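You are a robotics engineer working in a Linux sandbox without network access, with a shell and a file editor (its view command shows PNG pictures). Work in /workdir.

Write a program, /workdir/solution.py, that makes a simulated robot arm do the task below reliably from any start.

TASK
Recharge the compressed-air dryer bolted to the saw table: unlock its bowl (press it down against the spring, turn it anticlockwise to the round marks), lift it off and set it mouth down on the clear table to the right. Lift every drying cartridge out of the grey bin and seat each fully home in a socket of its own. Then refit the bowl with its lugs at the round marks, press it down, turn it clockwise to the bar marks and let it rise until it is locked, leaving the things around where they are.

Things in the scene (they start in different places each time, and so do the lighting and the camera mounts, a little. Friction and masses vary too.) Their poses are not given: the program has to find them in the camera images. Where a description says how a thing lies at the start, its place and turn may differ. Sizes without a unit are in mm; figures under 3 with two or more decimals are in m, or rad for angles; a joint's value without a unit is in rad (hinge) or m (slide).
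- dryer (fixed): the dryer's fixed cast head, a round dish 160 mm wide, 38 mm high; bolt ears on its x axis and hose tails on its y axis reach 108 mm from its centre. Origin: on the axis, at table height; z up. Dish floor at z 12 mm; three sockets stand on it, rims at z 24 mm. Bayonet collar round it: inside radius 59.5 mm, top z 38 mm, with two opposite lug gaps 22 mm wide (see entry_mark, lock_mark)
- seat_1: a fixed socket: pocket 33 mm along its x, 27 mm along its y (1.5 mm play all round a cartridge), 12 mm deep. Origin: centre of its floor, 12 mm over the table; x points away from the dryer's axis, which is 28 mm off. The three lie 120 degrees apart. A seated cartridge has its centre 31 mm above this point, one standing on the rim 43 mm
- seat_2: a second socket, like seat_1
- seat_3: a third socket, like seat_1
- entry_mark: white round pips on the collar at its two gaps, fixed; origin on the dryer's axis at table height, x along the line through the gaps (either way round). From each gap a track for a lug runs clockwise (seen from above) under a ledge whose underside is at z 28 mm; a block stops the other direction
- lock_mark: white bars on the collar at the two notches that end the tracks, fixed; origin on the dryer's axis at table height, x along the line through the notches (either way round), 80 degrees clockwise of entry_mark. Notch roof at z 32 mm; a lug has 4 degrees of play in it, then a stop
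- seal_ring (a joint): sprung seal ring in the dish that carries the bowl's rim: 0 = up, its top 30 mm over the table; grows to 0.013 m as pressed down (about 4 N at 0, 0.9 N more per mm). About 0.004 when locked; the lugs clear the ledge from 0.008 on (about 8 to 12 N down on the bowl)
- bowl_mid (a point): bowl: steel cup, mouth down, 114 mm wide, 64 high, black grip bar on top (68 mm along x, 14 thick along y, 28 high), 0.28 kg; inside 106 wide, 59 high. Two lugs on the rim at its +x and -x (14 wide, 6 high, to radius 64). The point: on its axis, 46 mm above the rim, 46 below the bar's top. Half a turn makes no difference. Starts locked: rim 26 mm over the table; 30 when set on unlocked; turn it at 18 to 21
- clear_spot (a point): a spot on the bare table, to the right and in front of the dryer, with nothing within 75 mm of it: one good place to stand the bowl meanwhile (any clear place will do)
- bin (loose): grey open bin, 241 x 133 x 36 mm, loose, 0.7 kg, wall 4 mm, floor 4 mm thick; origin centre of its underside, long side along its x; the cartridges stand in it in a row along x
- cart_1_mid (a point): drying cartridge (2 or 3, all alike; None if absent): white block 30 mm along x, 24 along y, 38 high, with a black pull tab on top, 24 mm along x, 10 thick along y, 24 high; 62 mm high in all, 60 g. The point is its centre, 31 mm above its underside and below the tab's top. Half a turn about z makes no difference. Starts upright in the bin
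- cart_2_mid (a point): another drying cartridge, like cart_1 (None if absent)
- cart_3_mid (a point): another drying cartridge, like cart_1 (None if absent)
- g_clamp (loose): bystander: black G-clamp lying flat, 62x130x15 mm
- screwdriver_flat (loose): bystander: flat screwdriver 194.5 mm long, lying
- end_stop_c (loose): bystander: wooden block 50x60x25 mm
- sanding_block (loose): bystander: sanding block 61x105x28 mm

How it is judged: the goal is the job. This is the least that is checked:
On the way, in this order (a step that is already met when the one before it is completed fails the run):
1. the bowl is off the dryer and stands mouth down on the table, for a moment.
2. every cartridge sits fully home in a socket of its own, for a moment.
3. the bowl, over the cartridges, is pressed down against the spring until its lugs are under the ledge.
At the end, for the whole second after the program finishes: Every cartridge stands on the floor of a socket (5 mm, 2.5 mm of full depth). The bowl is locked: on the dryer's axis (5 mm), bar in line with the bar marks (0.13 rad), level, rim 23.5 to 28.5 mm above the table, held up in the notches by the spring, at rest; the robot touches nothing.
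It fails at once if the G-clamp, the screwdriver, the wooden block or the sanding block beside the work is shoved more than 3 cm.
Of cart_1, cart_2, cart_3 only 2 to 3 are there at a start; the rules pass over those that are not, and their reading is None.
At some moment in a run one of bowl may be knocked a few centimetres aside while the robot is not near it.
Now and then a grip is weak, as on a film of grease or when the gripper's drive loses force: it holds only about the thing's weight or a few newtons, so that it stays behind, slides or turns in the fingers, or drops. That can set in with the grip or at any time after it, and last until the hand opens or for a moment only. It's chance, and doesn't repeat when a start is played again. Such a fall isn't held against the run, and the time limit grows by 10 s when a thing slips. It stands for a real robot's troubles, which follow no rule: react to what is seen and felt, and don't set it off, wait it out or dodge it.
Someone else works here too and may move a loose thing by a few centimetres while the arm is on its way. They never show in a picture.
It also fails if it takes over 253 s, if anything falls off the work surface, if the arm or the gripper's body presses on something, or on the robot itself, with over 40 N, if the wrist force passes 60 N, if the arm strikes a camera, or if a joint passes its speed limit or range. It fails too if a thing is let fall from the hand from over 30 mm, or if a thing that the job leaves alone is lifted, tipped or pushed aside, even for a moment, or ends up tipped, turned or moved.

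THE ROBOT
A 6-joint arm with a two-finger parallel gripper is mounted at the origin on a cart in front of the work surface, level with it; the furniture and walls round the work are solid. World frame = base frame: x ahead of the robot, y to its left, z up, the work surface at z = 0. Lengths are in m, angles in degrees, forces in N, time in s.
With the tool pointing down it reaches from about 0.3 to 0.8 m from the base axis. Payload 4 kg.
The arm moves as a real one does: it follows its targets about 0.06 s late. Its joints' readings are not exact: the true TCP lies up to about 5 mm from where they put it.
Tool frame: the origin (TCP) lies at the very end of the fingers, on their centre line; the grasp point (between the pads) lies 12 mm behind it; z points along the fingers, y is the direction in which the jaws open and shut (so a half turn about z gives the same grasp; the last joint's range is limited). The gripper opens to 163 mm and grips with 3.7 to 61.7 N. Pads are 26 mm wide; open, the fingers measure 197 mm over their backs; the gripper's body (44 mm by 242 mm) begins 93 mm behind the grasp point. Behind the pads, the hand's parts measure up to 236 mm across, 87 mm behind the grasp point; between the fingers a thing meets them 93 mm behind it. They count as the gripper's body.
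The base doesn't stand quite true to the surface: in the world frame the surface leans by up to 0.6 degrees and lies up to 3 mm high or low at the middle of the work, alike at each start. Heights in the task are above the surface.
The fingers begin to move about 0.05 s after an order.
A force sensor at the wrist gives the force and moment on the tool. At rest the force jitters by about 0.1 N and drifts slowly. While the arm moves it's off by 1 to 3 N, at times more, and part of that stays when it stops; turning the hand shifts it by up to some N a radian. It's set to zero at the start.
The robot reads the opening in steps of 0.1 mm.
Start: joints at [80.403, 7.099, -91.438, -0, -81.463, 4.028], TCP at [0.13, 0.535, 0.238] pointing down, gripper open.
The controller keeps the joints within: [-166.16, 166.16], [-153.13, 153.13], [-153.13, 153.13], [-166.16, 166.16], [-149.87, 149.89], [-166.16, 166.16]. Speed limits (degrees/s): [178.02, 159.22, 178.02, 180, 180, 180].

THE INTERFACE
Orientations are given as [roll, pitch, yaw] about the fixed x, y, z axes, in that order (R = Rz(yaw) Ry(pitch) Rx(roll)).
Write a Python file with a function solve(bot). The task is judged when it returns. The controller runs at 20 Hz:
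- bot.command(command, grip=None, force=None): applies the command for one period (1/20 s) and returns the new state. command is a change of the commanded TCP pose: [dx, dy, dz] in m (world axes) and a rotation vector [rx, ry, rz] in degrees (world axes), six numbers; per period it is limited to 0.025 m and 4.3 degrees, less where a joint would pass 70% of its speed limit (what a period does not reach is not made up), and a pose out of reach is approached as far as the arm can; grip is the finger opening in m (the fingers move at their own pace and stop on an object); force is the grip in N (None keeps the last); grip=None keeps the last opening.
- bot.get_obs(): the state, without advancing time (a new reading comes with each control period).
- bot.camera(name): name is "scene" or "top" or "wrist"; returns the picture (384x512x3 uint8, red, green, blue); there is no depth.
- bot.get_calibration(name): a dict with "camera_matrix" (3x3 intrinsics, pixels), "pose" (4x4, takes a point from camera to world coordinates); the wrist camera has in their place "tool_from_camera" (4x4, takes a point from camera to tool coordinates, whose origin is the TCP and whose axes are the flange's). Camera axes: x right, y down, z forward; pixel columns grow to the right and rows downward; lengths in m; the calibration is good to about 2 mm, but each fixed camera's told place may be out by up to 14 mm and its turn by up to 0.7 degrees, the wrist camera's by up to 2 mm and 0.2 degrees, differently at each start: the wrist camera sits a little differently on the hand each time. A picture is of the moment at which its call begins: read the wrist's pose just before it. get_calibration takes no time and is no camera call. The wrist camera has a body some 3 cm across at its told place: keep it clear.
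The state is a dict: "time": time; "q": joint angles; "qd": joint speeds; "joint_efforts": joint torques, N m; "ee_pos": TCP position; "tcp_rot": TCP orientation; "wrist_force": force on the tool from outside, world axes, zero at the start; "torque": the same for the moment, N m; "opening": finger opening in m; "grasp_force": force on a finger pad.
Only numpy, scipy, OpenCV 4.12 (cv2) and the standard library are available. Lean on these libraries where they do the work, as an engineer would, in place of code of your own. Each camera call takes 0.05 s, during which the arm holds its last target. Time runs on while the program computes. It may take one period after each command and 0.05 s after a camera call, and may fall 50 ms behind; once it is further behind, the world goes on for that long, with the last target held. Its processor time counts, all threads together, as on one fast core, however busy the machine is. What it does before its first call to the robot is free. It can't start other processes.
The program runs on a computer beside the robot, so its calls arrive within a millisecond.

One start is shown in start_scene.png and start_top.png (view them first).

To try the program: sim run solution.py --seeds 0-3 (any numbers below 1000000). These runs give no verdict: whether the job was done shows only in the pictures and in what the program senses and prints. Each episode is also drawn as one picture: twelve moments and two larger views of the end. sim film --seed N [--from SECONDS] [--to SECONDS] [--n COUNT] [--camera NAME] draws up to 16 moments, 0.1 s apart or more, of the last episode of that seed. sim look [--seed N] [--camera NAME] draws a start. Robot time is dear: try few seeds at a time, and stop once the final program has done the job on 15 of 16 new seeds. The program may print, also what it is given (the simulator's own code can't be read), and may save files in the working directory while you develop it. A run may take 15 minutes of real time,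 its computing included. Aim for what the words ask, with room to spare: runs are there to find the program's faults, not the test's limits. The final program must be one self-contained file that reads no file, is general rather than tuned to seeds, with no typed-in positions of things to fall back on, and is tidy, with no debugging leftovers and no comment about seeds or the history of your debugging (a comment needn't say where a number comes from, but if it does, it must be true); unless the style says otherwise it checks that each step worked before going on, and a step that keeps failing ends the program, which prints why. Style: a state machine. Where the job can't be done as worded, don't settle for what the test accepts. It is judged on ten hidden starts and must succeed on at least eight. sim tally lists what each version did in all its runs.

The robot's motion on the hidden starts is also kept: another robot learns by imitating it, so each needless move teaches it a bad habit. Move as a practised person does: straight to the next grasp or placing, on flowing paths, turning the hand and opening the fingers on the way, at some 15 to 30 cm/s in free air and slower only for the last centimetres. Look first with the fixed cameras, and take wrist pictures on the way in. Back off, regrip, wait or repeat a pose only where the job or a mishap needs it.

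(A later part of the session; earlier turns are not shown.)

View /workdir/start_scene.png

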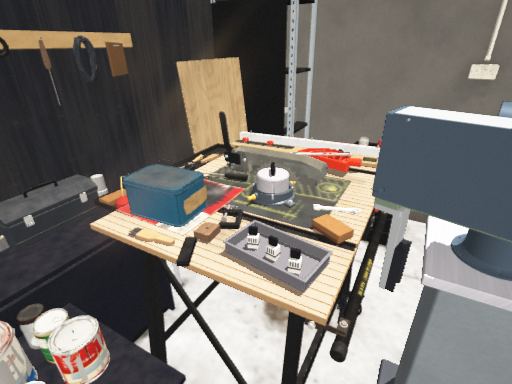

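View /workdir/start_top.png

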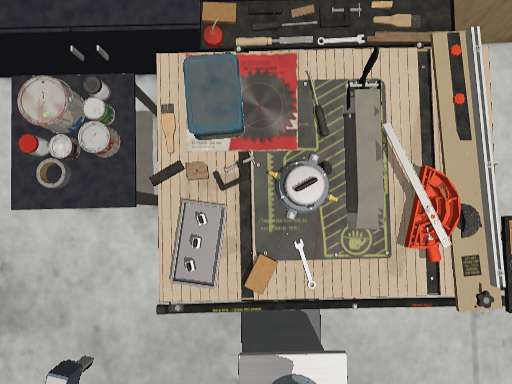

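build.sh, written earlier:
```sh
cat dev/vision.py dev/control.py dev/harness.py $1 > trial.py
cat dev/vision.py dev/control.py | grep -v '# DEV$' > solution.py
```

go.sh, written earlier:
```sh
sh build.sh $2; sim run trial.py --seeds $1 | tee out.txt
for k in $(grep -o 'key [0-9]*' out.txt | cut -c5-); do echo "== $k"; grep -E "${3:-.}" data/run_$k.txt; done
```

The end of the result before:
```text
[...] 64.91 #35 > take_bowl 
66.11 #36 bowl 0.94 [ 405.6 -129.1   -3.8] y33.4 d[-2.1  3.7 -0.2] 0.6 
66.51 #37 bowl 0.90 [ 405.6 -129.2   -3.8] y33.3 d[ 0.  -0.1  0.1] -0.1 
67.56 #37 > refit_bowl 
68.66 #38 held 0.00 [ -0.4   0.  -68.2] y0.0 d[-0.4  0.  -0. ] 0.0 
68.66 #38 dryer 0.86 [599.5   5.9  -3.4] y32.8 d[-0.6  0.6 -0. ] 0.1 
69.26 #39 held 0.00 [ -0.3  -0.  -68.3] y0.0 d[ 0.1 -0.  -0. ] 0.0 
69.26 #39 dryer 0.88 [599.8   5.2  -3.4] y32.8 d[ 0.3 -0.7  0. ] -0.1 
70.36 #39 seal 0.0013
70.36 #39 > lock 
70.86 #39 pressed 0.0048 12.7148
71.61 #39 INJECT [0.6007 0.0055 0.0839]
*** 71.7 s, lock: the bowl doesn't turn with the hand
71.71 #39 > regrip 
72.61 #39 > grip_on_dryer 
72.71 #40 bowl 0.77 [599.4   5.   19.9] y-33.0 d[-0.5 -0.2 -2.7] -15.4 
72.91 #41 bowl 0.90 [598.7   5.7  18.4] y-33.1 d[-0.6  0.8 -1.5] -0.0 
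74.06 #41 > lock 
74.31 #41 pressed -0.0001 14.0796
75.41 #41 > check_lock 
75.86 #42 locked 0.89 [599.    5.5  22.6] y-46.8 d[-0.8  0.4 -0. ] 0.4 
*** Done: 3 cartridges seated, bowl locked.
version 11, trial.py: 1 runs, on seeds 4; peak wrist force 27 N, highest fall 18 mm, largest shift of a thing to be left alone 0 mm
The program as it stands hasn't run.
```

```bash
cd /workdir && mkdir -p data/inj3 && cp data/run_3847.* data/inj3/; python3 - <<'E'
from dev.u import *
d=pickle.load(open('data/inj3/run_3847.pkl','rb')); ims=[]; S=any_shade(CARTRIDGE)
def hv(p):
    v=View(p['img'],p['cal']['camera_matrix'],frame(d['shift'])@FLIP@p['cal']['tool_from_camera']); v.hide(fingers(p['obs']['opening']),frame()); v.hidden[345:]=1; return v
for i,pose in ((26,frame((.0003,0,-.0426))),(12,frame((.0042,.001,-.053))),(19,frame((.0007,0,-.0433))),(20,frame((.002,0,-.0433)))):
    v=hv(d['pics'][i]); print(i,'opening',d['pics'][i]['obs']['opening'],v.pose[:3,3])
    ims.append(draw(v,S,pose,6,60))
    for sl in ((2,.1,.3,.05,.1,.1),(.3,.1,4,.05,.1,.1),(3,.1,4,.05,.1,.1),(3,1,4,2,3,1)):
        print('   ',sl,show(fit([v],S,pose,sl,(4,2,2))))
save('v.png',grid(ims,2))
E
python3 tr.py 3847 14.9 15.7; python3 tr.py 3847 17.9 18.3;python3 tr.py 3847 37.8 38.5
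```

View /workdir/v.png

```text
26 opening 0.00992 [ 0.0713 -0.007   0.1746]
    (2, 0.1, 0.3, 0.05, 0.1, 0.1) 0.78 [  0.3   0.  -42.6] yaw 0.0 tilt [-0. -0.]
    (0.3, 0.1, 4, 0.05, 0.1, 0.1) 0.72 [  0.3   0.  -42.2] yaw 0.0 tilt [-0. -0.]
    (3, 0.1, 4, 0.05, 0.1, 0.1) 0.86 [  0.9   0.  -41. ] yaw 0.0 tilt [-0. -0.]
    (3, 1, 4, 2, 3, 1) 0.83 [  0.9   0.1 -42.5] yaw 0.0 tilt [-0.1 -0.9]
12 opening 0.009796000000000001 [ 0.0713 -0.007   0.1746]
    (2, 0.1, 0.3, 0.05, 0.1, 0.1) 0.60 [  4.   1. -53.] yaw 0.0 tilt [ 0. -0.]
    (0.3, 0.1, 4, 0.05, 0.1, 0.1) 0.59 [  4.2   1.  -52.4] yaw 0.0 tilt [ 0. -0.]
    (3, 0.1, 4, 0.05, 0.1, 0.1) 0.61 [  4.1   1.  -52.5] yaw 0.0 tilt [ 0. -0.]
    (3, 1, 4, 2, 3, 1) 0.76 [  4.2   1.3 -53.2] yaw 0.1 tilt [ 0.4 -0.7]
19 opening 0.00992 [ 0.0713 -0.007   0.1746]
    (2, 0.1, 0.3, 0.05, 0.1, 0.1) 0.89 [  0.7   0.  -43.3] yaw 0.0 tilt [-0. -0.]
    (0.3, 0.1, 4, 0.05, 0.1, 0.1) 0.75 [  0.7   0.  -42.9] yaw 0.0 tilt [-0. -0.]
    (3, 0.1, 4, 0.05, 0.1, 0.1) 0.89 [  1.5   0.  -41.4] yaw 0.0 tilt [-0. -0.]
    (3, 1, 4, 2, 3, 1) 0.97 [  1.3   0.1 -43.3] yaw 0.0 tilt [-0. -1.]
20 opening 0.00992 [ 0.0713 -0.007   0.1746]
    (2, 0.1, 0.3, 0.05, 0.1, 0.1) 0.89 [  2.1  -0.  -43.3] yaw -0.0 tilt [0. 0.]
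    (0.3, 0.1, 4, 0.05, 0.1, 0.1) 0.84 [  2.   -0.  -43.8] yaw -0.0 tilt [ 0. -0.]
    (3, 0.1, 4, 0.05, 0.1, 0.1) 0.92 [  1.8  -0.  -44.2] yaw -0.0 tilt [ 0. -0.]
    (3, 1, 4, 2, 3, 1) 0.95 [  1.7  -0.  -45. ] yaw -0.0 tilt [-0.  -0.5]
14.92 [431.1 266.3  41.8] err [-0.   0.2 -0.5] v [-0. -0. -0.] yaw -18.3 F [1.  2.2 0.3] [ 0.07 -0.02 -0.02] op 21.8 0.0
14.97 [431.1 266.3  41.8] err [-0.   0.1 -0.5] v [-0. -0. -0.] yaw -18.3 F [0.6 2.2 0.2] [ 0.07 -0.01 -0.02] op 12.6 0.0
15.02 [431.1 266.3  41.9] err [-0.   0.2 -0.5] v [0. 0. 1.] yaw -18.3 F [ 0.7  1.9 -0.8] [ 0.06 -0.02 -0.02] op 9.9 15.0
15.07 [431.  266.3  42.1] err [-0.1  0.1 -2. ] v [-2. -2.  4.] yaw -18.3 F [ 0.7  2.1 -1.1] [ 0.07 -0.03 -0.02] op 9.9 15.0
15.12 [430.3 265.7  42.9] err [-0.8 -0.4 -5.1] v [-15. -11.  17.] yaw -18.3 F [ 0.8  2.8 -0.9] [ 0.08 -0.04 -0.02] op 11.8 0.0
15.17 [428.9 264.8  45.2] err [-2.2 -1.4 -9.1] v [-27. -20.  46.] yaw -18.3 F [ 0.6  1.8 -2. ] [ 0.09 -0.02 -0.03] op 12.5 0.1
15.22 [427.8 264.   50. ] err [ -3.3  -2.2 -12.8] v [-22. -16.  96.] yaw -18.3 F [ 0.6  1.8 -2.2] [ 0.07 -0.   -0.03] op 12.8 0.0
15.27 [427.7 263.9  58. ] err [ -3.4  -2.3 -15.5] v [ -2.  -1. 161.] yaw -18.3 F [-0.1  0.6 -0.7] [-0.05  0.07 -0.03] op 9.8 14.9
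15.32 [428.4 264.3  68.7] err [ -3.5  -0.5 -15.1] v [ 12.   8. 214.] yaw -18.2 F [ 1.9  2.5 -1.9] [ 0.09  0.01 -0.02] op 9.8 14.9
15.37 [429.6 264.3  80.5] err [ -4.    2.8 -12.3] v [ 25.   0. 236.] yaw -17.5 F [ 2.1  1.1 -0.8] [ 0.13  0.02 -0.02] op 9.8 14.9
15.42 [431.9 262.7  91.7] err [-4.5  6.2 -8.9] v [ 45. -32. 223.] yaw -16.2 F [1.  2.4 1.5] [ 0.16  0.02 -0.02] op 9.8 14.9
15.47 [435.  258.9 101.2] err [-5.2  9.3 -5.9] v [ 62. -76. 189.] yaw -14.5 F [-1.2  3.8  1.3] [ 0.16  0.01 -0.02] op 9.8 14.9
15.52 [438.8 252.7 108.6] err [-6.2 11.9 -3.9] v [  77. -123.  149.] yaw -12.8 F [-0.2  2.3 -0.4] [ 0.15  0.02 -0.02] op 9.8 14.9
15.57 [443.5 244.4 114.3] err [-7.3 14.1 -2.6] v [  93. -167.  113.] yaw -11.3 F [-0.6  1.8  0. ] [ 0.15  0.03 -0.01] op 9.8 14.9
15.62 [449.  234.1 118.5] err [-8.5 15.9 -1.7] v [ 110. -207.   85.] yaw -10.2 F [-0.7  2.7 -0.2] [ 0.13  0.03 -0.01] op 9.8 14.9
15.67 [455.3 222.2 121.7] err [-8.9 16.3 -1. ] v [ 126. -238.   63.] yaw -9.3 F [ 1.   1.3 -1.1] [ 0.1   0.01 -0.02] op 9.8 14.9
17.92 [568.5   9.7  80.4] err [0.1 0.2 2.5] v [ -1.  -0. -35.] yaw -7.5 F [ 0.3  2.3 -0.7] [ 0.07 -0.02 -0.02] op 9.8 14.9
17.97 [568.3   9.7  78.8] err [-0.   0.1  2. ] v [ -3.  -0. -33.] yaw -7.4 F [ 0.5  2.2 -0.6] [ 0.07 -0.01 -0.02] op 9.8 14.9
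18.02 [568.2   9.7  77.4] err [-0.1  0.1  1.8] v [ -2.  -0. -28.] yaw -7.4 F [ 0.6  2.3 -0.6] [ 0.06 -0.02 -0.02] op 9.8 14.9
18.07 [568.3   9.7  76.2] err [-0.1  0.1  1.9] v [  1.  -0. -23.] yaw -7.4 F [ 0.5  1.9 -0.3] [ 0.07 -0.02 -0.01] op 9.8 14.9
18.12 [568.4   9.7  75.1] err [0.1 0.1 2. ] v [  3.   0. -21.] yaw -7.4 F [ 1.6  2.  -0.4] [ 0.06 -0.03 -0.02] op 9.8 14.9
18.17 [568.6   9.6  74.6] err [0.3 0.1 2.7] v [  4.  -1. -11.] yaw -7.4 F [-2.8 -2.9 23.6] [-0.98  0.73 -0.01] op 9.8 15.2
18.22 [568.6   9.6  74.5] err [ 0.3  0.1 -1.8] v [ 0. -0. -1.] yaw -7.4 F [-2.8 -4.2 26.4] [-1.16  0.71 -0.01] op 9.8 15.3
18.27 [568.3   9.7  74.8] err [-0.1  0.1 -5.5] v [-7.  1.  6.] yaw -7.4 F [ 1.2  1.9 -1.3] [ 0.12 -0.15 -0.02] op 9.8 14.9
37.83 [615.5  25.7  66.8] err [-0.2  0.2  1.8] v [ -1.  -0. -25.] yaw 52.4 F [-0.2  0.8 -0.6] [ 0.02  0.02 -0.  ] op 9.9 15.0
37.88 [615.6  25.7  65.8] err [-0.1  0.2  1.9] v [  2.  -0. -21.] yaw 52.4 F [-0.9  0.3 -0.7] [ 0.02  0.02 -0.  ] op 9.9 15.0
37.92 [615.8  25.7  64.7] err [0.1 0.2 2.1] v [  3.   0. -21.] yaw 52.4 F [-0.7  0.5 -0.7] [ 0.02  0.   -0.01] op 9.9 15.0
37.98 [615.9  25.7  63.7] err [0.2 0.2 2.2] v [  2.   0. -22.] yaw 52.4 F [-0.1  0.6 -0.4] [ 0.02  0.01 -0.  ] op 9.9 15.0
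38.02 [615.8  25.7  62.5] err [0.1 0.2 2.2] v [ -0.  -0. -23.] yaw 52.4 F [-0.3  1.  -1. ] [ 0.03 -0.   -0.01] op 9.9 15.0
38.08 [615.8  25.7  61.3] err [0.1 0.2 2.2] v [ -2.  -0. -24.] yaw 52.4 F [ 0.1  0.4 -0.4] [ 0.02  0.   -0.  ] op 9.9 15.0
38.12 [615.7  25.7  60. ] err [-0.   0.2  2.2] v [ -2.  -0. -25.] yaw 52.4 F [-0.3  0.2 -0.3] [ 0.02  0.   -0.01] op 9.9 15.0
38.17 [615.7  25.7  58.8] err [-0.1  0.2  2.2] v [ -0.   0. -25.] yaw 52.4 F [-0.4  0.6 -0.8] [0.02 0.   0.  ] op 9.9 15.0
38.23 [615.7  25.7  57.6] err [-0.   0.2  2.1] v [  0.   0. -25.] yaw 52.4 F [-0.4  0.3  0.2] [ 0.01 -0.    0.  ] op 9.9 15.0
38.27 [615.7  25.7  56.4] err [0.  0.2 2.1] v [  1.  -0. -24.] yaw 52.4 F [-0.3  1.1 -0.5] [ 0.02 -0.   -0.  ] op 9.9 15.0
38.33 [615.7  25.7  55.1] err [0.  0.2 2.1] v [  0.   0. -24.] yaw 52.4 F [ 0.   0.4 -1. ] [ 0.02  0.   -0.  ] op 9.9 15.0
38.38 [616.   25.7  54.9] err [0.3 0.2 3. ] v [ 6.  0. -6.] yaw 52.4 F [-3.6  0.5 30.7] [0.03 0.79 0.01] op 9.9 15.0
38.42 [616.   25.7  54.8] err [ 0.3  0.2 -1.6] v [ 0.  0. -2.] yaw 52.4 F [-3.9  0.6 28.4] [0.05 0.87 0.  ] op 9.9 15.0
38.48 [615.8  25.7  54.7] err [ 0.1  0.2 -1.7] v [-4. -0. -2.] yaw 52.4 F [0.6 1.  1.4] [ 0.03 -0.08 -0.  ] op 14.1 0.0
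```

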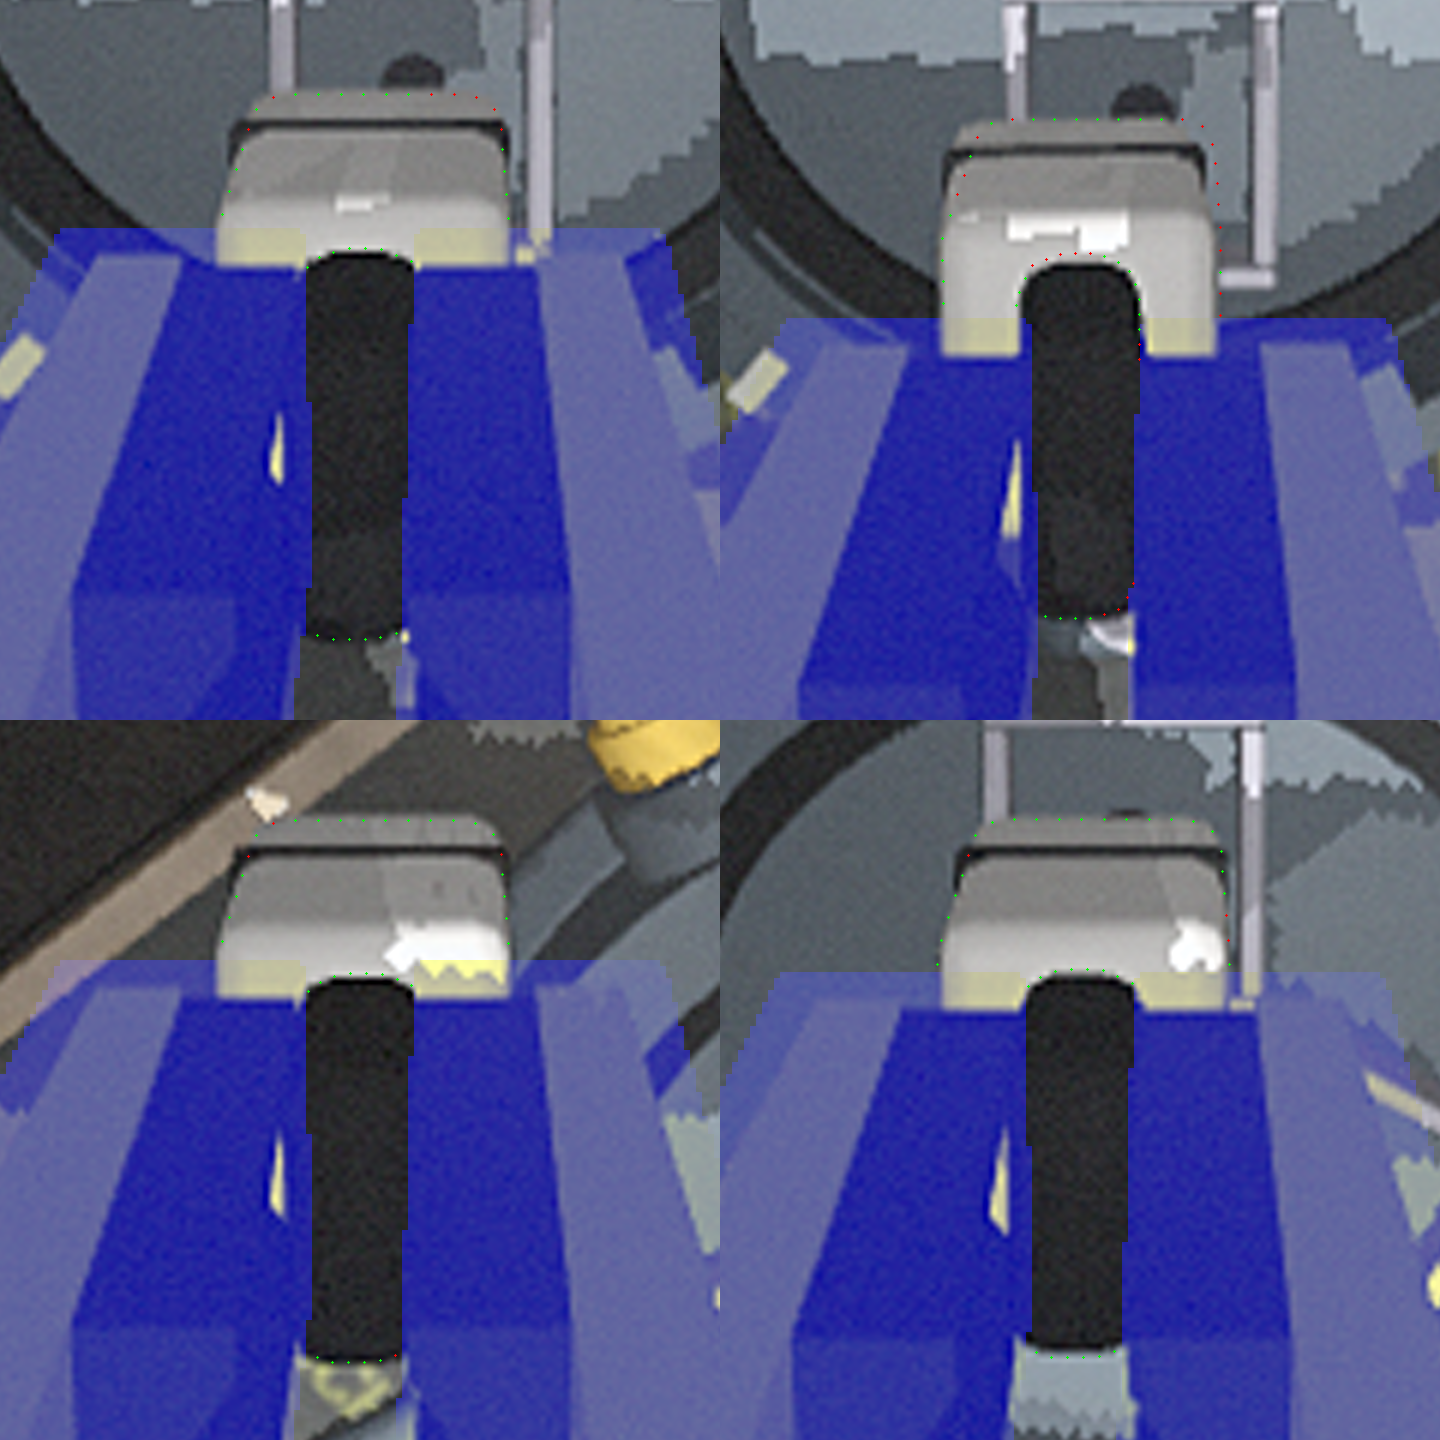

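```bash
cd /workdir && python3 - <<'E'
p='dev/vision.py'; s=open(p).read()
a="loose = best_fit(view, shape, rough[:4], (3, 0.1, 3, 0.05, 1.5, 0.1), (4, 2, 2))"; assert a in s
s=s.replace(a,"loose = best_fit(view, shape, rough[:4], (3, 1, 3, 0.5, 1.5, 0.1), (4, 2, 2))"); open(p,'w').write(s)
p='dev/control.py'; s=open(p).read()
a='''        self.held = frame(pose[:3, 3] * (1, 0, 1), 0, (0, tilt_of(pose)[1]))
        self.slid |= slid
'''; assert a in s
s=s.replace(a,'''        self.slid |= slid
        self.held = frame(pose[:3, 3] * (1, self.slid, 1), 0, (0, tilt_of(pose)[1]))
'''); open(p,'w').write(s)
E
cat > t_held.py <<'E'
from dev.u import *
import glob
for f in sorted(glob.glob('data/run_*.pkl')+glob.glob('data/inj[12]/run_*.pkl')):
    d=pickle.load(open(f,'rb')); out=[]
    for n in d['notes']:
        w=n.replace('[',' ').replace(']',' ').split()
        if len(w)>7 and w[2]=='held':
            p=d['pics'][int(w[1][1:])]; x=np.array(w[4:7],float)/1000; bowl=x[2]<-.06
            v=View(p['img'],p['cal']['camera_matrix'],frame(d['shift'])@FLIP@p['cal']['tool_from_camera']); v.hide(fingers(p['obs']['opening']),frame()); v.hidden[345:]=1
            start=frame(x) if w[3]=='0.00' else frame((0,0,-.0667 if bowl else -.043))
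            pose,slid=in_fingers(v,BOWL if bowl else CARTRIDGE,start)
            out.append(f"{w[1]}:SLID{(pose[:3,3]*1000).round(1)}{tilt_of(pose).round(1)}(was {w[3]})" if slid or w[3]!='0.00' else '.')
    print(f,''.join(out))
E
python3 t_held.py; sh build.sh; python3 -m py_compile solution.py; awk 'length>120' solution.py | wc -l
python3 - <<'E'
import ast,re
src=open('/workdir/solution.py').read(); t=ast.parse(src)
names=[n.name for n in ast.walk(t) if isinstance(n,(ast.FunctionDef,ast.ClassDef))]+[x.id for n in t.body if isinstance(n,ast.Assign) for g in n.targets for x in ast.walk(g) if isinstance(x,ast.Name)]
print('unused',[n for n in names if len(re.findall(r'\b'+n+r'\b',src))<2])
print([a for a in set(re.findall(r'self\.(\w+)',src)) if len(re.findall(r'\.'+a+r'\b',src))<2 and 'def '+a not in src])
print(re.findall(r'.*(?:note\(|DEV|seed|open\().*',src))
E
```

```bash
cd /workdir && sh build.sh; sed -n '/^class Job/,/def grip_on_dryer/p' solution.py
```

```text
data/inj1/run_0995.pkl .#11:SLID[  0.2   0.4 -56.6][-0.  -1.2](was 1.00)#17:SLID[  0.8   0.  -42.4][ 0.  -0.7](was 1.00).#37:SLID[  1.4  -0.  -42.1][ 0.  -0.8](was 0.00)#38:SLID[  1.3   0.3 -42.3][ 0.1 -0.7](was 0.00)#44:SLID[ -0.3   0.3 -67.3][ 0.1 -0.4](was 0.00)#45:SLID[ -0.3   0.  -66.7][-0. -0.](was 1.00)
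data/inj1/run_2974.pkl .........#29:SLID[  0.8   0.3 -66. ][ 0.1 -0.8](was 0.00)...#38:SLID[  1.7   0.2 -66.7][ 0.  -1.4](was 1.00)...
data/inj1/run_8245.pkl ..........#39:SLID[ -1.2   0.2 -72.5][0.1 0.1](was 1.00).
data/inj2/run_5076.pkl .......
data/inj2/run_5380.pkl ...#18:SLID[  0.5  -0.2 -42.2][-0.1 -0.8](was 1.00).#24:SLID[  0.1  -0.  -42.7][ 0.  -0.9](was 1.00)..
data/inj2/run_9027.pkl .....#19:SLID[  1.9   0.8 -57.9][ 0.1 -0.2](was 1.00)....#32:SLID[  4.6   0.3 -67.7][ 0.1 -4.8](was 1.00)
data/run_0995.pkl .#11:SLID[  0.2   0.4 -56.6][-0.  -1.2](was 1.00)#17:SLID[  0.8   0.  -42.4][ 0.  -0.7](was 1.00).#37:SLID[  1.4  -0.  -42.1][ 0.  -0.8](was 0.00)#38:SLID[  1.3   0.3 -42.3][ 0.1 -0.7](was 0.00)#44:SLID[ -0.3   0.3 -67.3][ 0.1 -0.4](was 0.00)#45:SLID[ -0.3   0.  -66.7][-0. -0.](was 1.00)
data/run_2974.pkl .........#29:SLID[  0.8   0.3 -66. ][ 0.1 -0.8](was 0.00)...#38:SLID[  1.7   0.2 -66.7][ 0.  -1.4](was 1.00)...
data/run_3847.pkl ..#11:SLID[  3.2   1.3 -57.2][ 0.1 -1. ](was 1.00)#12:SLID[  4.1   1.1 -53.2][ 0.  -0.5](was 1.00)#13:SLID[  3.9   1.1 -53.4][ 0.  -0.4](was 1.00)#14:SLID[ 17.5   0.3 -50.8][ -0.  -14.4](was 0.00)........
data/run_5076.pkl .........
data/run_5380.pkl ......#33:SLID[  0.8  -0.2 -42.5][-0.  -0.8](was 1.00)...
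data/run_5522.pkl #3:SLID[  0.7   0.2 -64.5][0.  0.3](was 0.75)#7:SLID[  0.9   0.1 -42.4][-0.  -0.8](was 0.92)#8:SLID[  0.2   0.  -43. ][-0. -0.](was 0.81)#13:SLID[  0.1   0.  -43. ][-0. -0.](was 0.89)#14:SLID[  0.1   0.  -43. ][-0. -0.](was 0.92)
data/run_7963.pkl .......
data/run_8245.pkl ..........#39:SLID[ -1.2   0.2 -72.5][0.1 0.1](was 1.00).
data/run_9027.pkl .....#19:SLID[  1.9   0.8 -57.9][ 0.1 -0.2](was 1.00)....#32:SLID[  4.6   0.3 -67.7][ 0.1 -4.8](was 1.00)
0
unused []
[]
[]
```

```text
class Job:
    """The state machine. A state is a method that does one step, checks it and returns the next:

    survey > grip_on_dryer > unlock > park_bowl > choose > (take_cartridge > seat_cartridge >
    choose, for each) > take_bowl > refit_bowl > lock > check_lock.

    A Mishap leads through recover() to another try, to regrip, to find_bowl or to find_cartridge,
    from where a toppled cartridge is stood up again by fetch_cartridge and put_in_bin.
    """

    def __init__(self, bot):
        self.bot, self.arm = bot, Arm(bot)
        self.wrist_shift = None           # of the wrist camera from its told place, in the hand
        self.top_shift = np.zeros(3)      # of the top camera from its told place
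        self.dryer = None                 # origin on the table, x towards a round mark
        self.table = None                 # height of the table at the dryer, by touch
        self.socket_turn = 0.0            # from the round marks to the first socket
        self.sockets_seen = set()         # the cameras that have shown that turn
        self.bowl = self.bin = None       # poses
        self.spot = None                  # where the bowl waits
        self.cartridge = None             # pose of the one being fetched
        self.held, self.slid = None, False    # pose in the hand of what it holds; has it slid?
        self.waiting = []                 # poses of the cartridges that stand in the bin
        self.strays = []                  # places to look for cartridges that don't
        self.seated = set()               # numbers of the filled sockets
        self.expected = 2                 # how many cartridges there are
        self.recharged = False
        self.retries = 0                  # of bringing the held thing home
        self.mishaps, self.visits = Counter(), Counter()

    def run(self):
        state = self.survey
        while state:
            name = state.__name__
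            self.visits[name] += 1
            if self.visits[name] > MAX_VISITS:
                print(f"Stopped: {name} has been done {MAX_VISITS} times without getting on.")
                return
            try:
                state = state()
            except Mishap as mishap:
                self.mishaps[name] += 1
                print(f"{self.arm.state['time']:.1f} s, {name}: {mishap}")
                if self.mishaps[name] >= MAX_MISHAPS:
                    print(f"Stopped: {name} keeps failing ({mishap}).")
                    return
                state = self.recover(state)
            if state and self.arm.state["time"] > TIME_LIMIT:
                print(f"Stopped before {state.__name__}: the time is up.")
                return
        print(f"Done: {len(self.seated)} cartridges seated, bowl locked.")

    def recover(self, failed):
        """The state to go to after a mishap. Nothing is let go in the air."""
        arm = self.arm
        arm.brake()
        self.retries += 1
        if failed in (self.survey, self.choose, self.find_cartridge, self.find_bowl):
            return failed
        if failed in (self.unlock, self.lock):
            return self.regrip
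        if arm.held_width:
            if failed == self.seat_cartridge and self.retries > 3:
                return self.put_in_bin
            if failed == self.refit_bowl and self.retries > 1:
                return self.park_bowl
            return failed
        if failed in (self.take_cartridge, self.fetch_cartridge):
            self.strays.append(middle(self.cartridge))
            return self.find_cartridge
        if failed in (self.seat_cartridge, self.put_in_bin):
            left_behind = gap(arm.place, self.cartridge[:3, 3]) < 0.06 and in_bin(self.bin, arm.place)
            if left_behind and failed == self.seat_cartridge:
                return self.take_cartridge
            self.strays.append(arm.place)
            return self.find_cartridge
        if failed in (self.park_bowl, self.refit_bowl):
            self.bowl = frame(arm.place * (1, 1, 0) + (0, 0, RIM_LOOSE))
        return self.find_bowl

    # ------------------------------------------------------------ looking

    def look_top(self):
        calibration = self.bot.get_calibration("top")
        return View(self.arm.picture("top"), calibration["camera_matrix"], frame(self.top_shift) @ calibration["pose"])

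    def look_wrist(self):
        rgb = self.arm.picture("wrist")
        if self.wrist_shift is None:
            self.calibrate_wrist(rgb)
        return self.wrist_view(rgb, self.arm.pose)

    def wrist_view(self, rgb, hand):
        """The wrist camera's view for a pose of the hand, with the fingers masked."""
        calibration = self.bot.get_calibration("wrist")
        shift = frame() if self.wrist_shift is None else frame(self.wrist_shift)
        view = View(rgb, calibration["camera_matrix"], hand @ shift @ FLIP @ calibration["tool_from_camera"])
        view.hide(fingers(self.arm.opening), hand)
        view.hidden[345:] = 1
        return view

    def calibrate_wrist(self, rgb):
        """Find how the camera really sits on the hand from the outer edges of the pads."""
        view, opening = self.wrist_view(rgb, frame()), self.arm.opening
        view.hidden[:] = 0
        view.hide([Part(block((26, opening / MM + 5, 57), (0, 0, 29)), 0)], frame())
        match = fit([view], pads(opening), frame(), (3, 3, 3, 0.01, 0.01, 0.01), (8, 4, 2))
        if match.score > 0.6:
            self.wrist_shift = -match.pose[:3, 3]

    def in_sight(self, shape, pose):
        """Whether the wrist camera has a free view of a thing's handle."""
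        view = self.wrist_view(np.zeros((384, 512, 3), np.uint8), self.arm.set_point())
        return view.shows(apply(pose, shape[0].points)).mean() > 0.9

    def home_in(self, goal, look, hover, clearance, ready=lambda: True):
        """Fly to goal() while look(view) corrects it: once on the way in, once on arrival."""
        arm, early, last_looks = self.arm, [0.09, 0.03], 0
        while True:
            before = goal()
            off = arm.steer(before, hover, clearance)
            if off < 3 * MM:
                if look(self.look_wrist()) and gap(goal()[:3, 3], before[:3, 3]) < 4 * MM:
                    arm.aim(goal())
                    return
                early, last_looks = [], last_looks + 1
                if last_looks > 2:
                    raise Mishap("the wrist camera doesn't find it where it should be")
            elif early and off < early[0] and ready():
                early = [] if look(self.look_wrist()) else early[1:]
            else:
                arm.step()

    def two_views(self, place, height):
        """Let go, go up and take two wrist pictures of a place, a few centimetres apart."""
        arm = self.arm
        arm.release(max(arm.opening, BOWL_JAWS))
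        arm.rise(self.bowl_top() + 0.01 if gap(arm.place, self.bowl[:3, 3]) < 0.1 else 0.09, height)
        yaw, views = arm.yaw_for(arm.turn.goal[0]), []
        outward = place[:2] / length(place[:2])
        centre = outward * np.clip(length(place[:2]), REACH[0] + 0.06, REACH[1] - 0.08)
        side = heading(yaw + 90)[:2]
        side *= np.copysign(1, side @ (arm.place[:2] - centre))
        for offset in (0.01, -0.055):
            arm.aim(frame((*(centre + offset * side), height), yaw))
            arm.up.goal[0], arm.jaws = height, 0.15
            arm.settle()
            views.append(self.look_wrist())
        return views

    def see_dryer(self, view):
        """Refine the dryer's pose from its marks and its sockets."""
        for number in self.seated:
            view.hide(CARTRIDGE, self.socket(number))
        match = fit([view], MARKS + turned(SOCKETS, self.socket_turn), self.dryer, (1.5, 1.5, 0.2, *LEVEL, 0.3), (5, 2))
        if match.score > 0.45:
            self.dryer = frame((*match.pose[:2, 3], self.table), yaw_of(match.pose))
        return match.score > 0.45

    def see_sockets(self, view, camera):
        """Find how the empty sockets are turned, once with each camera."""
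        if self.seated or camera in self.sockets_seen:
            return
        guesses = [self.dryer @ frame(yaw=turn) for turn in range(0, 120, 10)]
        rough = slide(view, SOCKETS, guesses, 0.004, 0.7 if camera == "top" else 2)
        match = best_fit(view, SOCKETS, rough[:1], (2, 2, 0.2, *LEVEL, 5), (3, 2))
        if match.score > 0.4:
            self.socket_turn = nearest_turn(yaw_of(match.pose) - yaw_of(self.dryer), self.socket_turn, 120)
            self.sockets_seen |= {camera, "top"}

    def see_held(self, view, shape):
        """Update where a thing sits between the pads, and mask it in the view."""
        pose, slid = in_fingers(self.wrist_view(view.rgb, frame()), shape, self.held)
        self.slid |= slid
        self.held = frame(pose[:3, 3] * (1, self.slid, 1), 0, (0, tilt_of(pose)[1]))
        view.hide(shape, self.arm.pose @ self.held)

    # ------------------------------------------------------------ places

    def socket(self, number):
        """Pose of a cartridge that is home in a socket."""
        return self.dryer @ frame(yaw=self.socket_turn + 120 * number) @ frame((SOCKET_RADIUS, 0, SOCKET_FLOOR))

    def is_home(self, pose, number):
        socket = self.socket(number)
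        return (gap(middle(pose), middle(socket)) < 5 * MM and abs(pose[2, 3] - socket[2, 3]) < 5 * MM
                and lean_of(pose) < 6 and abs(nearest_turn(yaw_of(pose) - yaw_of(socket), 0)) < 10)

    def ground(self, point):
        """Height of what a fallen cartridge would lie on."""
        if gap(point, self.dryer[:3, 3]) < 0.08:
            return self.table + SOCKET_RIM
        return self.table + (BIN_FLOOR if in_bin(self.bin, point) else 0)

    def bowl_top(self):
        return min(self.bowl[2, 3], RIM_LOOSE) + BAR_TOP

    def hand_for(self, xyz, yaw):
        """The hand's pose that has the held thing upright at a place."""
        return frame(xyz, yaw) @ np.linalg.inv(self.held)

    def hand_height(self, height):
        """The hand's height with the held thing upright, so far over the table at the dryer."""
        return self.hand_for((0, 0, self.table + height), 0)[2, 3]

    def lift(self, shape, clear, towards):
        """Raise the held thing until its lowest point is so far over the table."""
        below = self.arm.height - apply(self.arm.pose @ self.held, points_of(shape))[:, 2].min()
        self.arm.rise(self.table + clear + below, self.table + towards + below)

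    def round_the_front(self, start, end, height, yaw):
        """Start the bowl on its way between dryer and table: the saw's guard is to their right."""
        x, y, _ = self.dryer[:3, 3] - self.spot
        corner = np.array([min(start[0], end[0], self.spot[0]) + 0.22 * x, self.spot[1] + 0.8 * y, self.table + height])
        if gap(start, end) > 0.1:
            self.arm.travel(self.hand_for(corner, yaw), 0, 0, 0.07)

    def take_hold(self, pose, width, force):
        """Grip an upright thing; the pads centre it."""
        self.arm.close(width, force)
        self.held = frame(apply(np.linalg.inv(self.arm.pose), pose[:3, 3]) * (1, 0, 1))
        self.slid, self.retries = False, 0

    # ------------------------------------------------------------ states: the bowl

    def survey(self):
        view = self.look_top()
        bowl = survey(view, BOWL, RIM_LOCKED, range(0, 180, 15))
        box = survey(blueness(view), BIN, 0.0, range(0, 180, 6))
        if bowl.score < 0.4 or box.score < 0.25:
            raise Mishap("the top camera doesn't show the dryer and the bin")
        self.bowl, self.bin = bowl.pose, box.pose
        self.expected = max(2, len(cartridges_in_bin(view, self.bin)))
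        self.spot, room = free_spot(view, self.bowl[:3, 3] * (1, 1, 0))
        if room < 0.065:
            raise Mishap("there is no clear place for the bowl")
        return self.grip_on_dryer

    def see_marks(self, view, lock_yaw):
        """Place the dryer by the marks round the locked bowl."""
        view.hide(BOWL, self.bowl)
        guess = frame(self.bowl[:3, 3] - (0, 0, RIM_LOCKED), lock_yaw + LOCK_TURN)
        rough = slide(view, MARKS, [guess @ frame(yaw=turn) for turn in (0, -2, 2, -4, 4)], 0.002, 1)
        match = fit([view], MARKS, rough[0].pose, (1, 1, 0.5, *LEVEL, 4), (3, 2), guess) if rough[0].score else NO_MATCH
        if match.score > 0.4:
            self.dryer = frame(match.pose[:3, 3], yaw_of(match.pose))

    def grip_on_dryer(self):
```

```bash
cd /workdir && python3 - <<'E'
p='dev/vision.py'; s=open(p).read()
a='''        if loose.score > max(firm.score + 0.15, 0.6):
            return loose.pose, True
'''; assert a in s
s=s.replace(a,'''        if loose.score > max(firm.score + 0.15, 0.6) and length(loose.pose[:3, 3] - held[:3, 3]) > 2.5 * MM:
            return loose.pose, True
''').replace("def survey(view, shape, height, yaws):","def within_reach(view, shape, height, yaws):")
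open(p,'w').write(s)
p='dev/control.py'; s=open(p).read()
s=s.replace("bowl = survey(view","bowl = within_reach(view").replace("box = survey(blue","box = within_reach(blue")
open(p,'w').write(s)
E
sh build.sh; python3 t_held.py | grep -c . ; python3 -m py_compile solution.py && sim run solution.py --seeds 100-103
```

```text
15
seed 100: ran (40.95 s, 0.1 s of it while the program computed)
  peaks (forces smoothed over 0.04 s; joint_speed as a share of its limit): {'wrist_N': 19.73, 'joint_speed': 0.58}; upsets: ['bowl knocked at 17.4 s']
  printed:
    15.7 s, seat_cartridge: the cartridge met the socket's rim
    Done: 3 cartridges seated, bowl locked.
seed 101: ran (38.4 s)
  peaks (forces smoothed over 0.04 s; joint_speed as a share of its limit): {'wrist_N': 19.61, 'joint_speed': 0.62}
  printed:
    Done: 3 cartridges seated, bowl locked.
seed 102: ran (32.35 s)
  peaks (forces smoothed over 0.04 s; joint_speed as a share of its limit): {'wrist_N': 18.06, 'joint_speed': 0.62}
  printed:
    Done: 2 cartridges seated, bowl locked.
seed 103: ran (34.45 s, 0.05 s of it while the program computed)
  peaks (forces smoothed over 0.04 s; joint_speed as a share of its limit): {'wrist_N': 14.65, 'joint_speed': 0.5}
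  printed:
    Done: 2 cartridges seated, bowl locked.
seed 100 drawn, picture: /workdir/pics/film_27_100.png
seed 101 drawn, picture: /workdir/pics/film_27_101.png
seed 102 drawn, picture: /workdir/pics/film_27_102.png
seed 103 drawn, picture: /workdir/pics/film_27_103.png
4 run
```

View /workdir/pics/film_27_100.png

```bash
cd /workdir && sim film --seed 100 --from 13.6 --to 18.1 --n 16 --camera wrist; sim tally | tail -2
```

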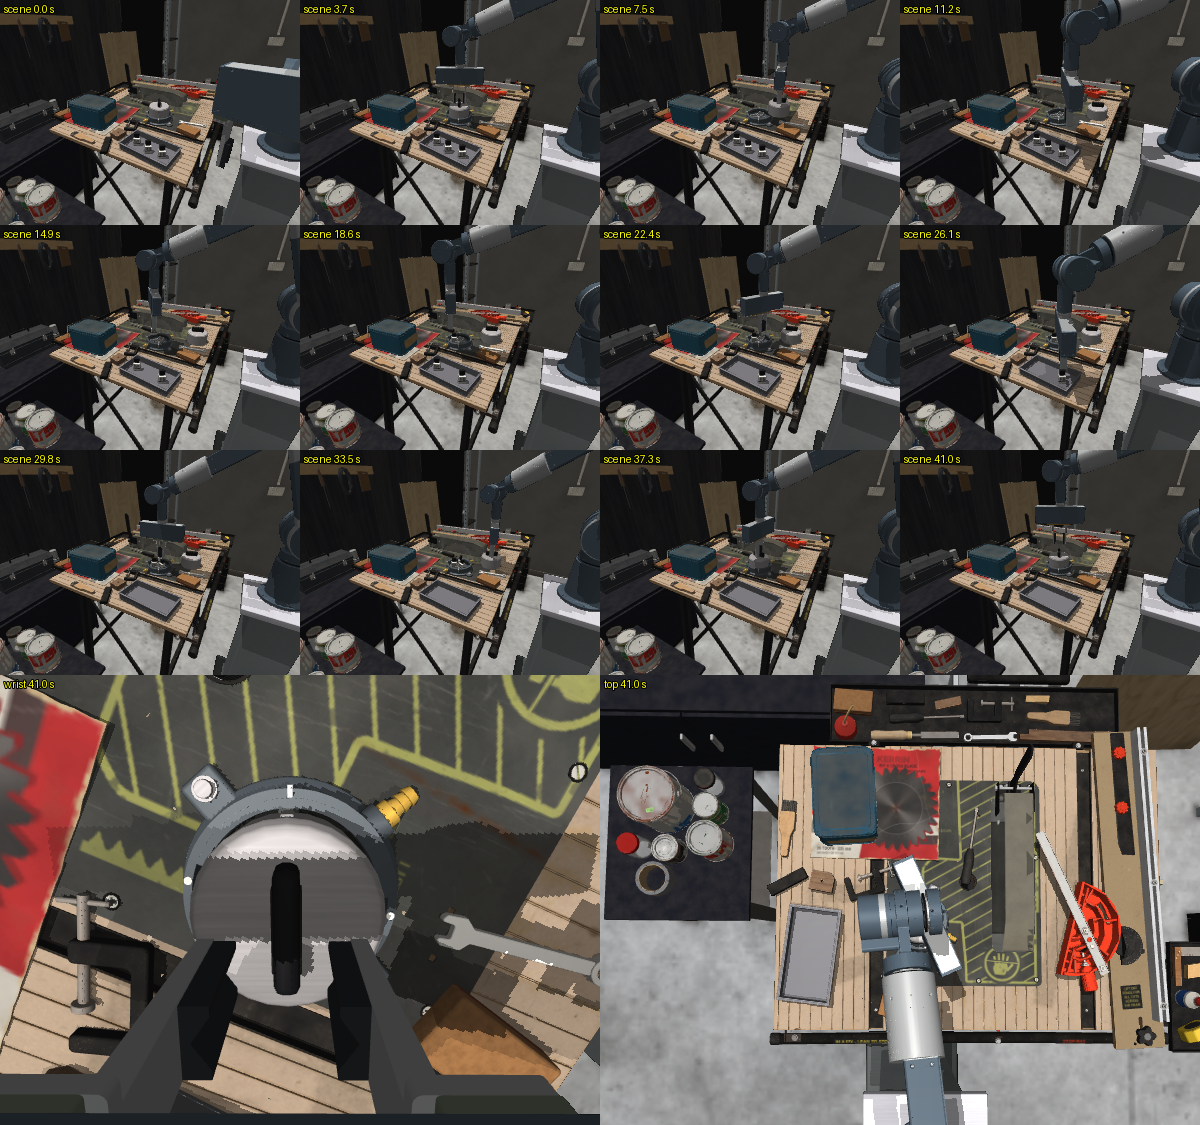

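```text
picture: /workdir/pics/part_3_100.png
version 11, trial.py: 1 runs, on seeds 4; peak wrist force 27 N, highest fall 18 mm, largest shift of a thing to be left alone 0 mm
version 12, solution.py as it stands: 4 runs, on seeds 100-103; peak wrist force 20 N, highest fall 0 mm, largest shift of a thing to be left alone 0 mm
```

View /workdir/pics/part_3_100.png

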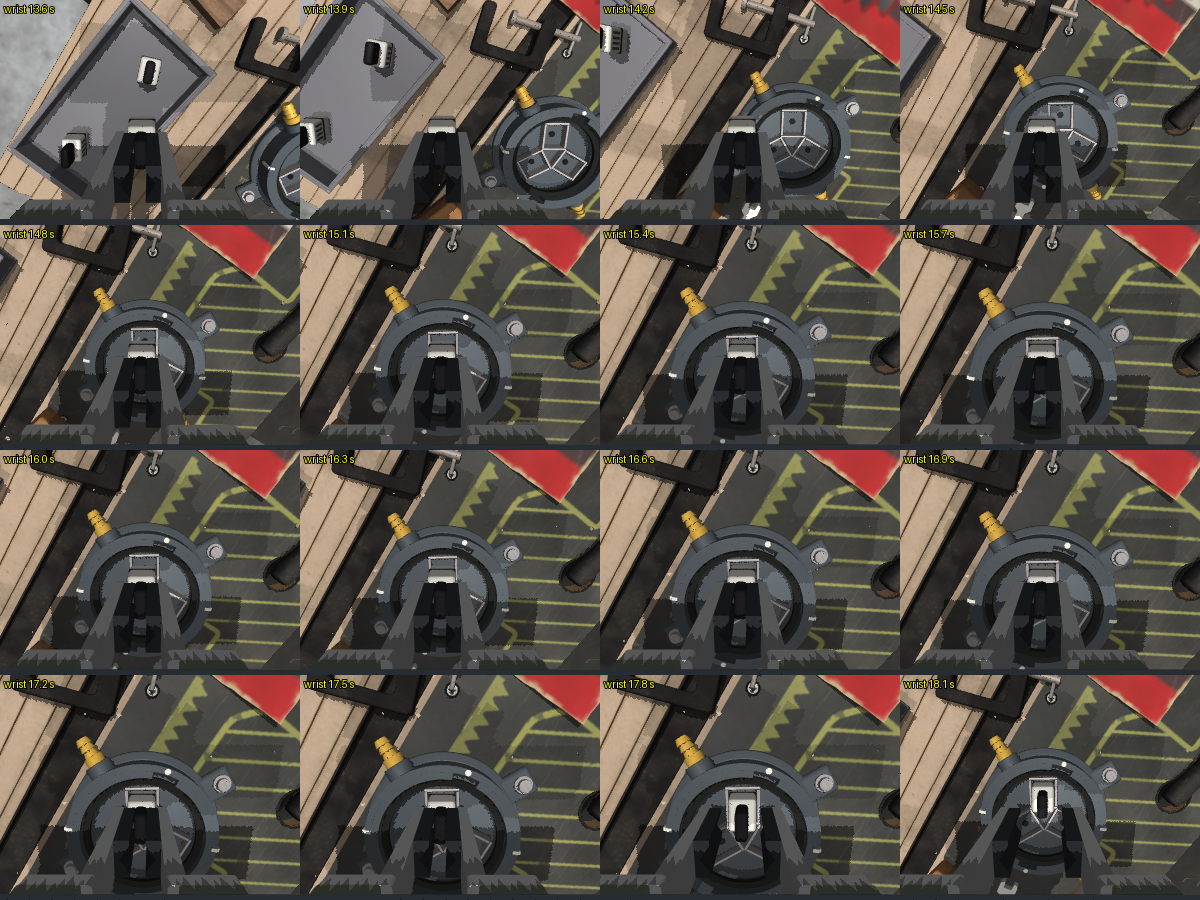

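```bash
cd /workdir && sh go.sh 100 "" '\*\*\*|held|dryer|sockets|seat|marks|pads|cartridge 0'
```

```text
seed 100: ran (39.97 s, 0.27 s of it while the program computed)
  peaks (forces smoothed over 0.04 s; joint_speed as a share of its limit): {'wrist_N': 14.84, 'joint_speed': 0.58}; upsets: ['bowl knocked at 17.4 s']
  printed:
    key 9252
    Done: 3 cartridges seated, bowl locked.
seed 100 drawn, picture: /workdir/pics/film_28_100.png
1 run
== 9252
 0.17 #0 > grip_on_dryer 
 2.62 #1 pads 1.00 [-1.7  1.1 -0.5] y-0.0 
 2.87 #2 marks 0.73 [589.5  22.1  -0.7] y14.1 d[0.3 0.4 0. ] -0.5 
 3.27 #3 marks 0.86 [588.   24.   -0.3] y14.7 d[-0.4  0.5  0. ] -0.3 
 7.00 #4 held 0.00 [ -0.7  -0.  -63.4] y-0.0 d[-0.6 -0.  -0. ] -0.0 
 8.30 #5 held 0.00 [ -1.1  -0.  -63.4] y0.0 d[-0.4 -0.   0. ] 0.0 
 9.65 #6 sockets 0.74 [590.   20.7  -2.8] y34.7 0.54
11.20 #7 cartridge 0.65 [500.7 315.7   1.3] y33.1 d[60.9  6.6  0.1] 3.1 
11.95 #8 cartridge 0.85 [500.9 308.7  -1.1] y33.3 d[ 0.2 -7.  -2.4] 0.2 
12.15 #9 cartridge 0.87 [500.7 307.9  -0.6] y33.8 d[-0.2 -0.7  0.4] 0.5 
13.05 #9 > seat_cartridge 
14.30 #10 held 0.00 [  0.1   0.  -42.8] y0.0 d[-0.1  0.   0. ] 0.0 
14.30 #10 sockets 0.51 [589.5  19.6  -2.8] y33.4 0.51
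14.30 #10 dryer 0.48 [588.7  23.1  -2.8] y14.7 d[ 0.8 -0.9 -0. ] 0.0 
14.90 #11 held 0.00 [ -0.    0.  -42.8] y0.0 d[-0.1  0.   0. ] 0.0 
14.90 #11 dryer 0.62 [588.1  25.1  -2.8] y14.5 d[-0.7  2.  -0. ] -0.2 
16.35 #11 seat -0.0017 [0.     0.0003] [-4.8929 -1.5181 15.7276]
16.80 #12 seated 0.81 [610.5  40.2   8.4] y33.5 d[-1.  -0.2 -0.9] 0.3 
17.80 #14 cartridge 0.00 
18.05 #15 cartridge 0.00 
18.40 #16 cartridge 0.84 [570.3 287.1  -0.3] y22.3 d[-3.6  1.5 -1.5] -7.7 
19.35 #16 > seat_cartridge 
20.45 #17 held 0.00 [ -0.5   0.  -42.7] y0.0 d[-0.3  0.   0. ] 0.0 
20.45 #17 dryer 0.41 [587.4  24.   -2.8] y14.5 d[-0.7 -1.1 -0. ] -0.0 
20.75 #18 held 0.00 [ -0.6   0.  -42.7] y-0.0 d[-0.1  0.   0. ] -0.0 
20.75 #18 dryer 0.58 [587.7  23.7  -2.8] y14.4 d[-0.4 -1.4  0. ] -0.1 
21.05 #19 held 0.00 [ -0.7   0.  -42.7] y0.0 d[-0.1  0.   0. ] 0.0 
21.05 #19 dryer 0.67 [587.5  24.6  -2.8] y14.4 d[-0.2  0.9 -0. ] 0.0 
22.55 #19 seat -0.0019 [0.0004 0.0003] [-3.434  -0.5217 15.2999]
23.00 #20 seated 0.79 [562.4  37.6   9.6] y153.2 d[-0.1  0.4  0.4] 0.1 
24.20 #22 cartridge 0.00 
24.51 #23 cartridge 0.00 
24.86 #24 cartridge 0.70 [435.3 310.1  -0.3] y33.0 d[-4.4  1.1 -1.5] 3.0 
25.06 #25 cartridge 0.86 [435.1 310.   -0.2] y33.5 d[-0.3 -0.1  0.1] 0.5 
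25.96 #25 > seat_cartridge 
27.41 #26 held 0.00 [  0.1   0.  -42.6] y-0.0 d[-0.  0.  0.] -0.0 
27.41 #26 dryer 0.57 [589.   23.1  -2.8] y14.4 d[ 1.5 -1.5  0. ] -0.0 
28.01 #27 held 0.00 [  0.2   0.  -42.6] y0.0 d[0.1 0.  0. ] 0.0 
28.07 #27 dryer 0.72 [588.5  24.6  -2.8] y14.4 d[-0.5  1.5 -0. ] 0.0 
29.47 #27 seat -0.0012 [0.0002 0.0001] [-1.7976  0.3887 13.0684]
29.92 #28 seated 0.81 [590.2  -4.   10.7] y-86.7 d[ 0.1 -0.6  1.5] 0.2 
33.62 #32 held 0.00 [ -0.7   0.  -67.5] y-0.0 d[-0.8  0.   0. ] -0.0 
33.62 #32 dryer 0.35 [588.3  25.9  -2.8] y14.4 d[-0.1  1.4  0. ] -0.0 
34.22 #33 held 0.00 [ -0.7   0.  -67.6] y-0.0 d[-0.  0. -0.] -0.0 
34.22 #33 dryer 0.95 [588.3  24.9  -2.8] y14.5 d[-0.2  0.4  0. ] 0.0 
*** Done: 3 cartridges seated, bowl locked.
```

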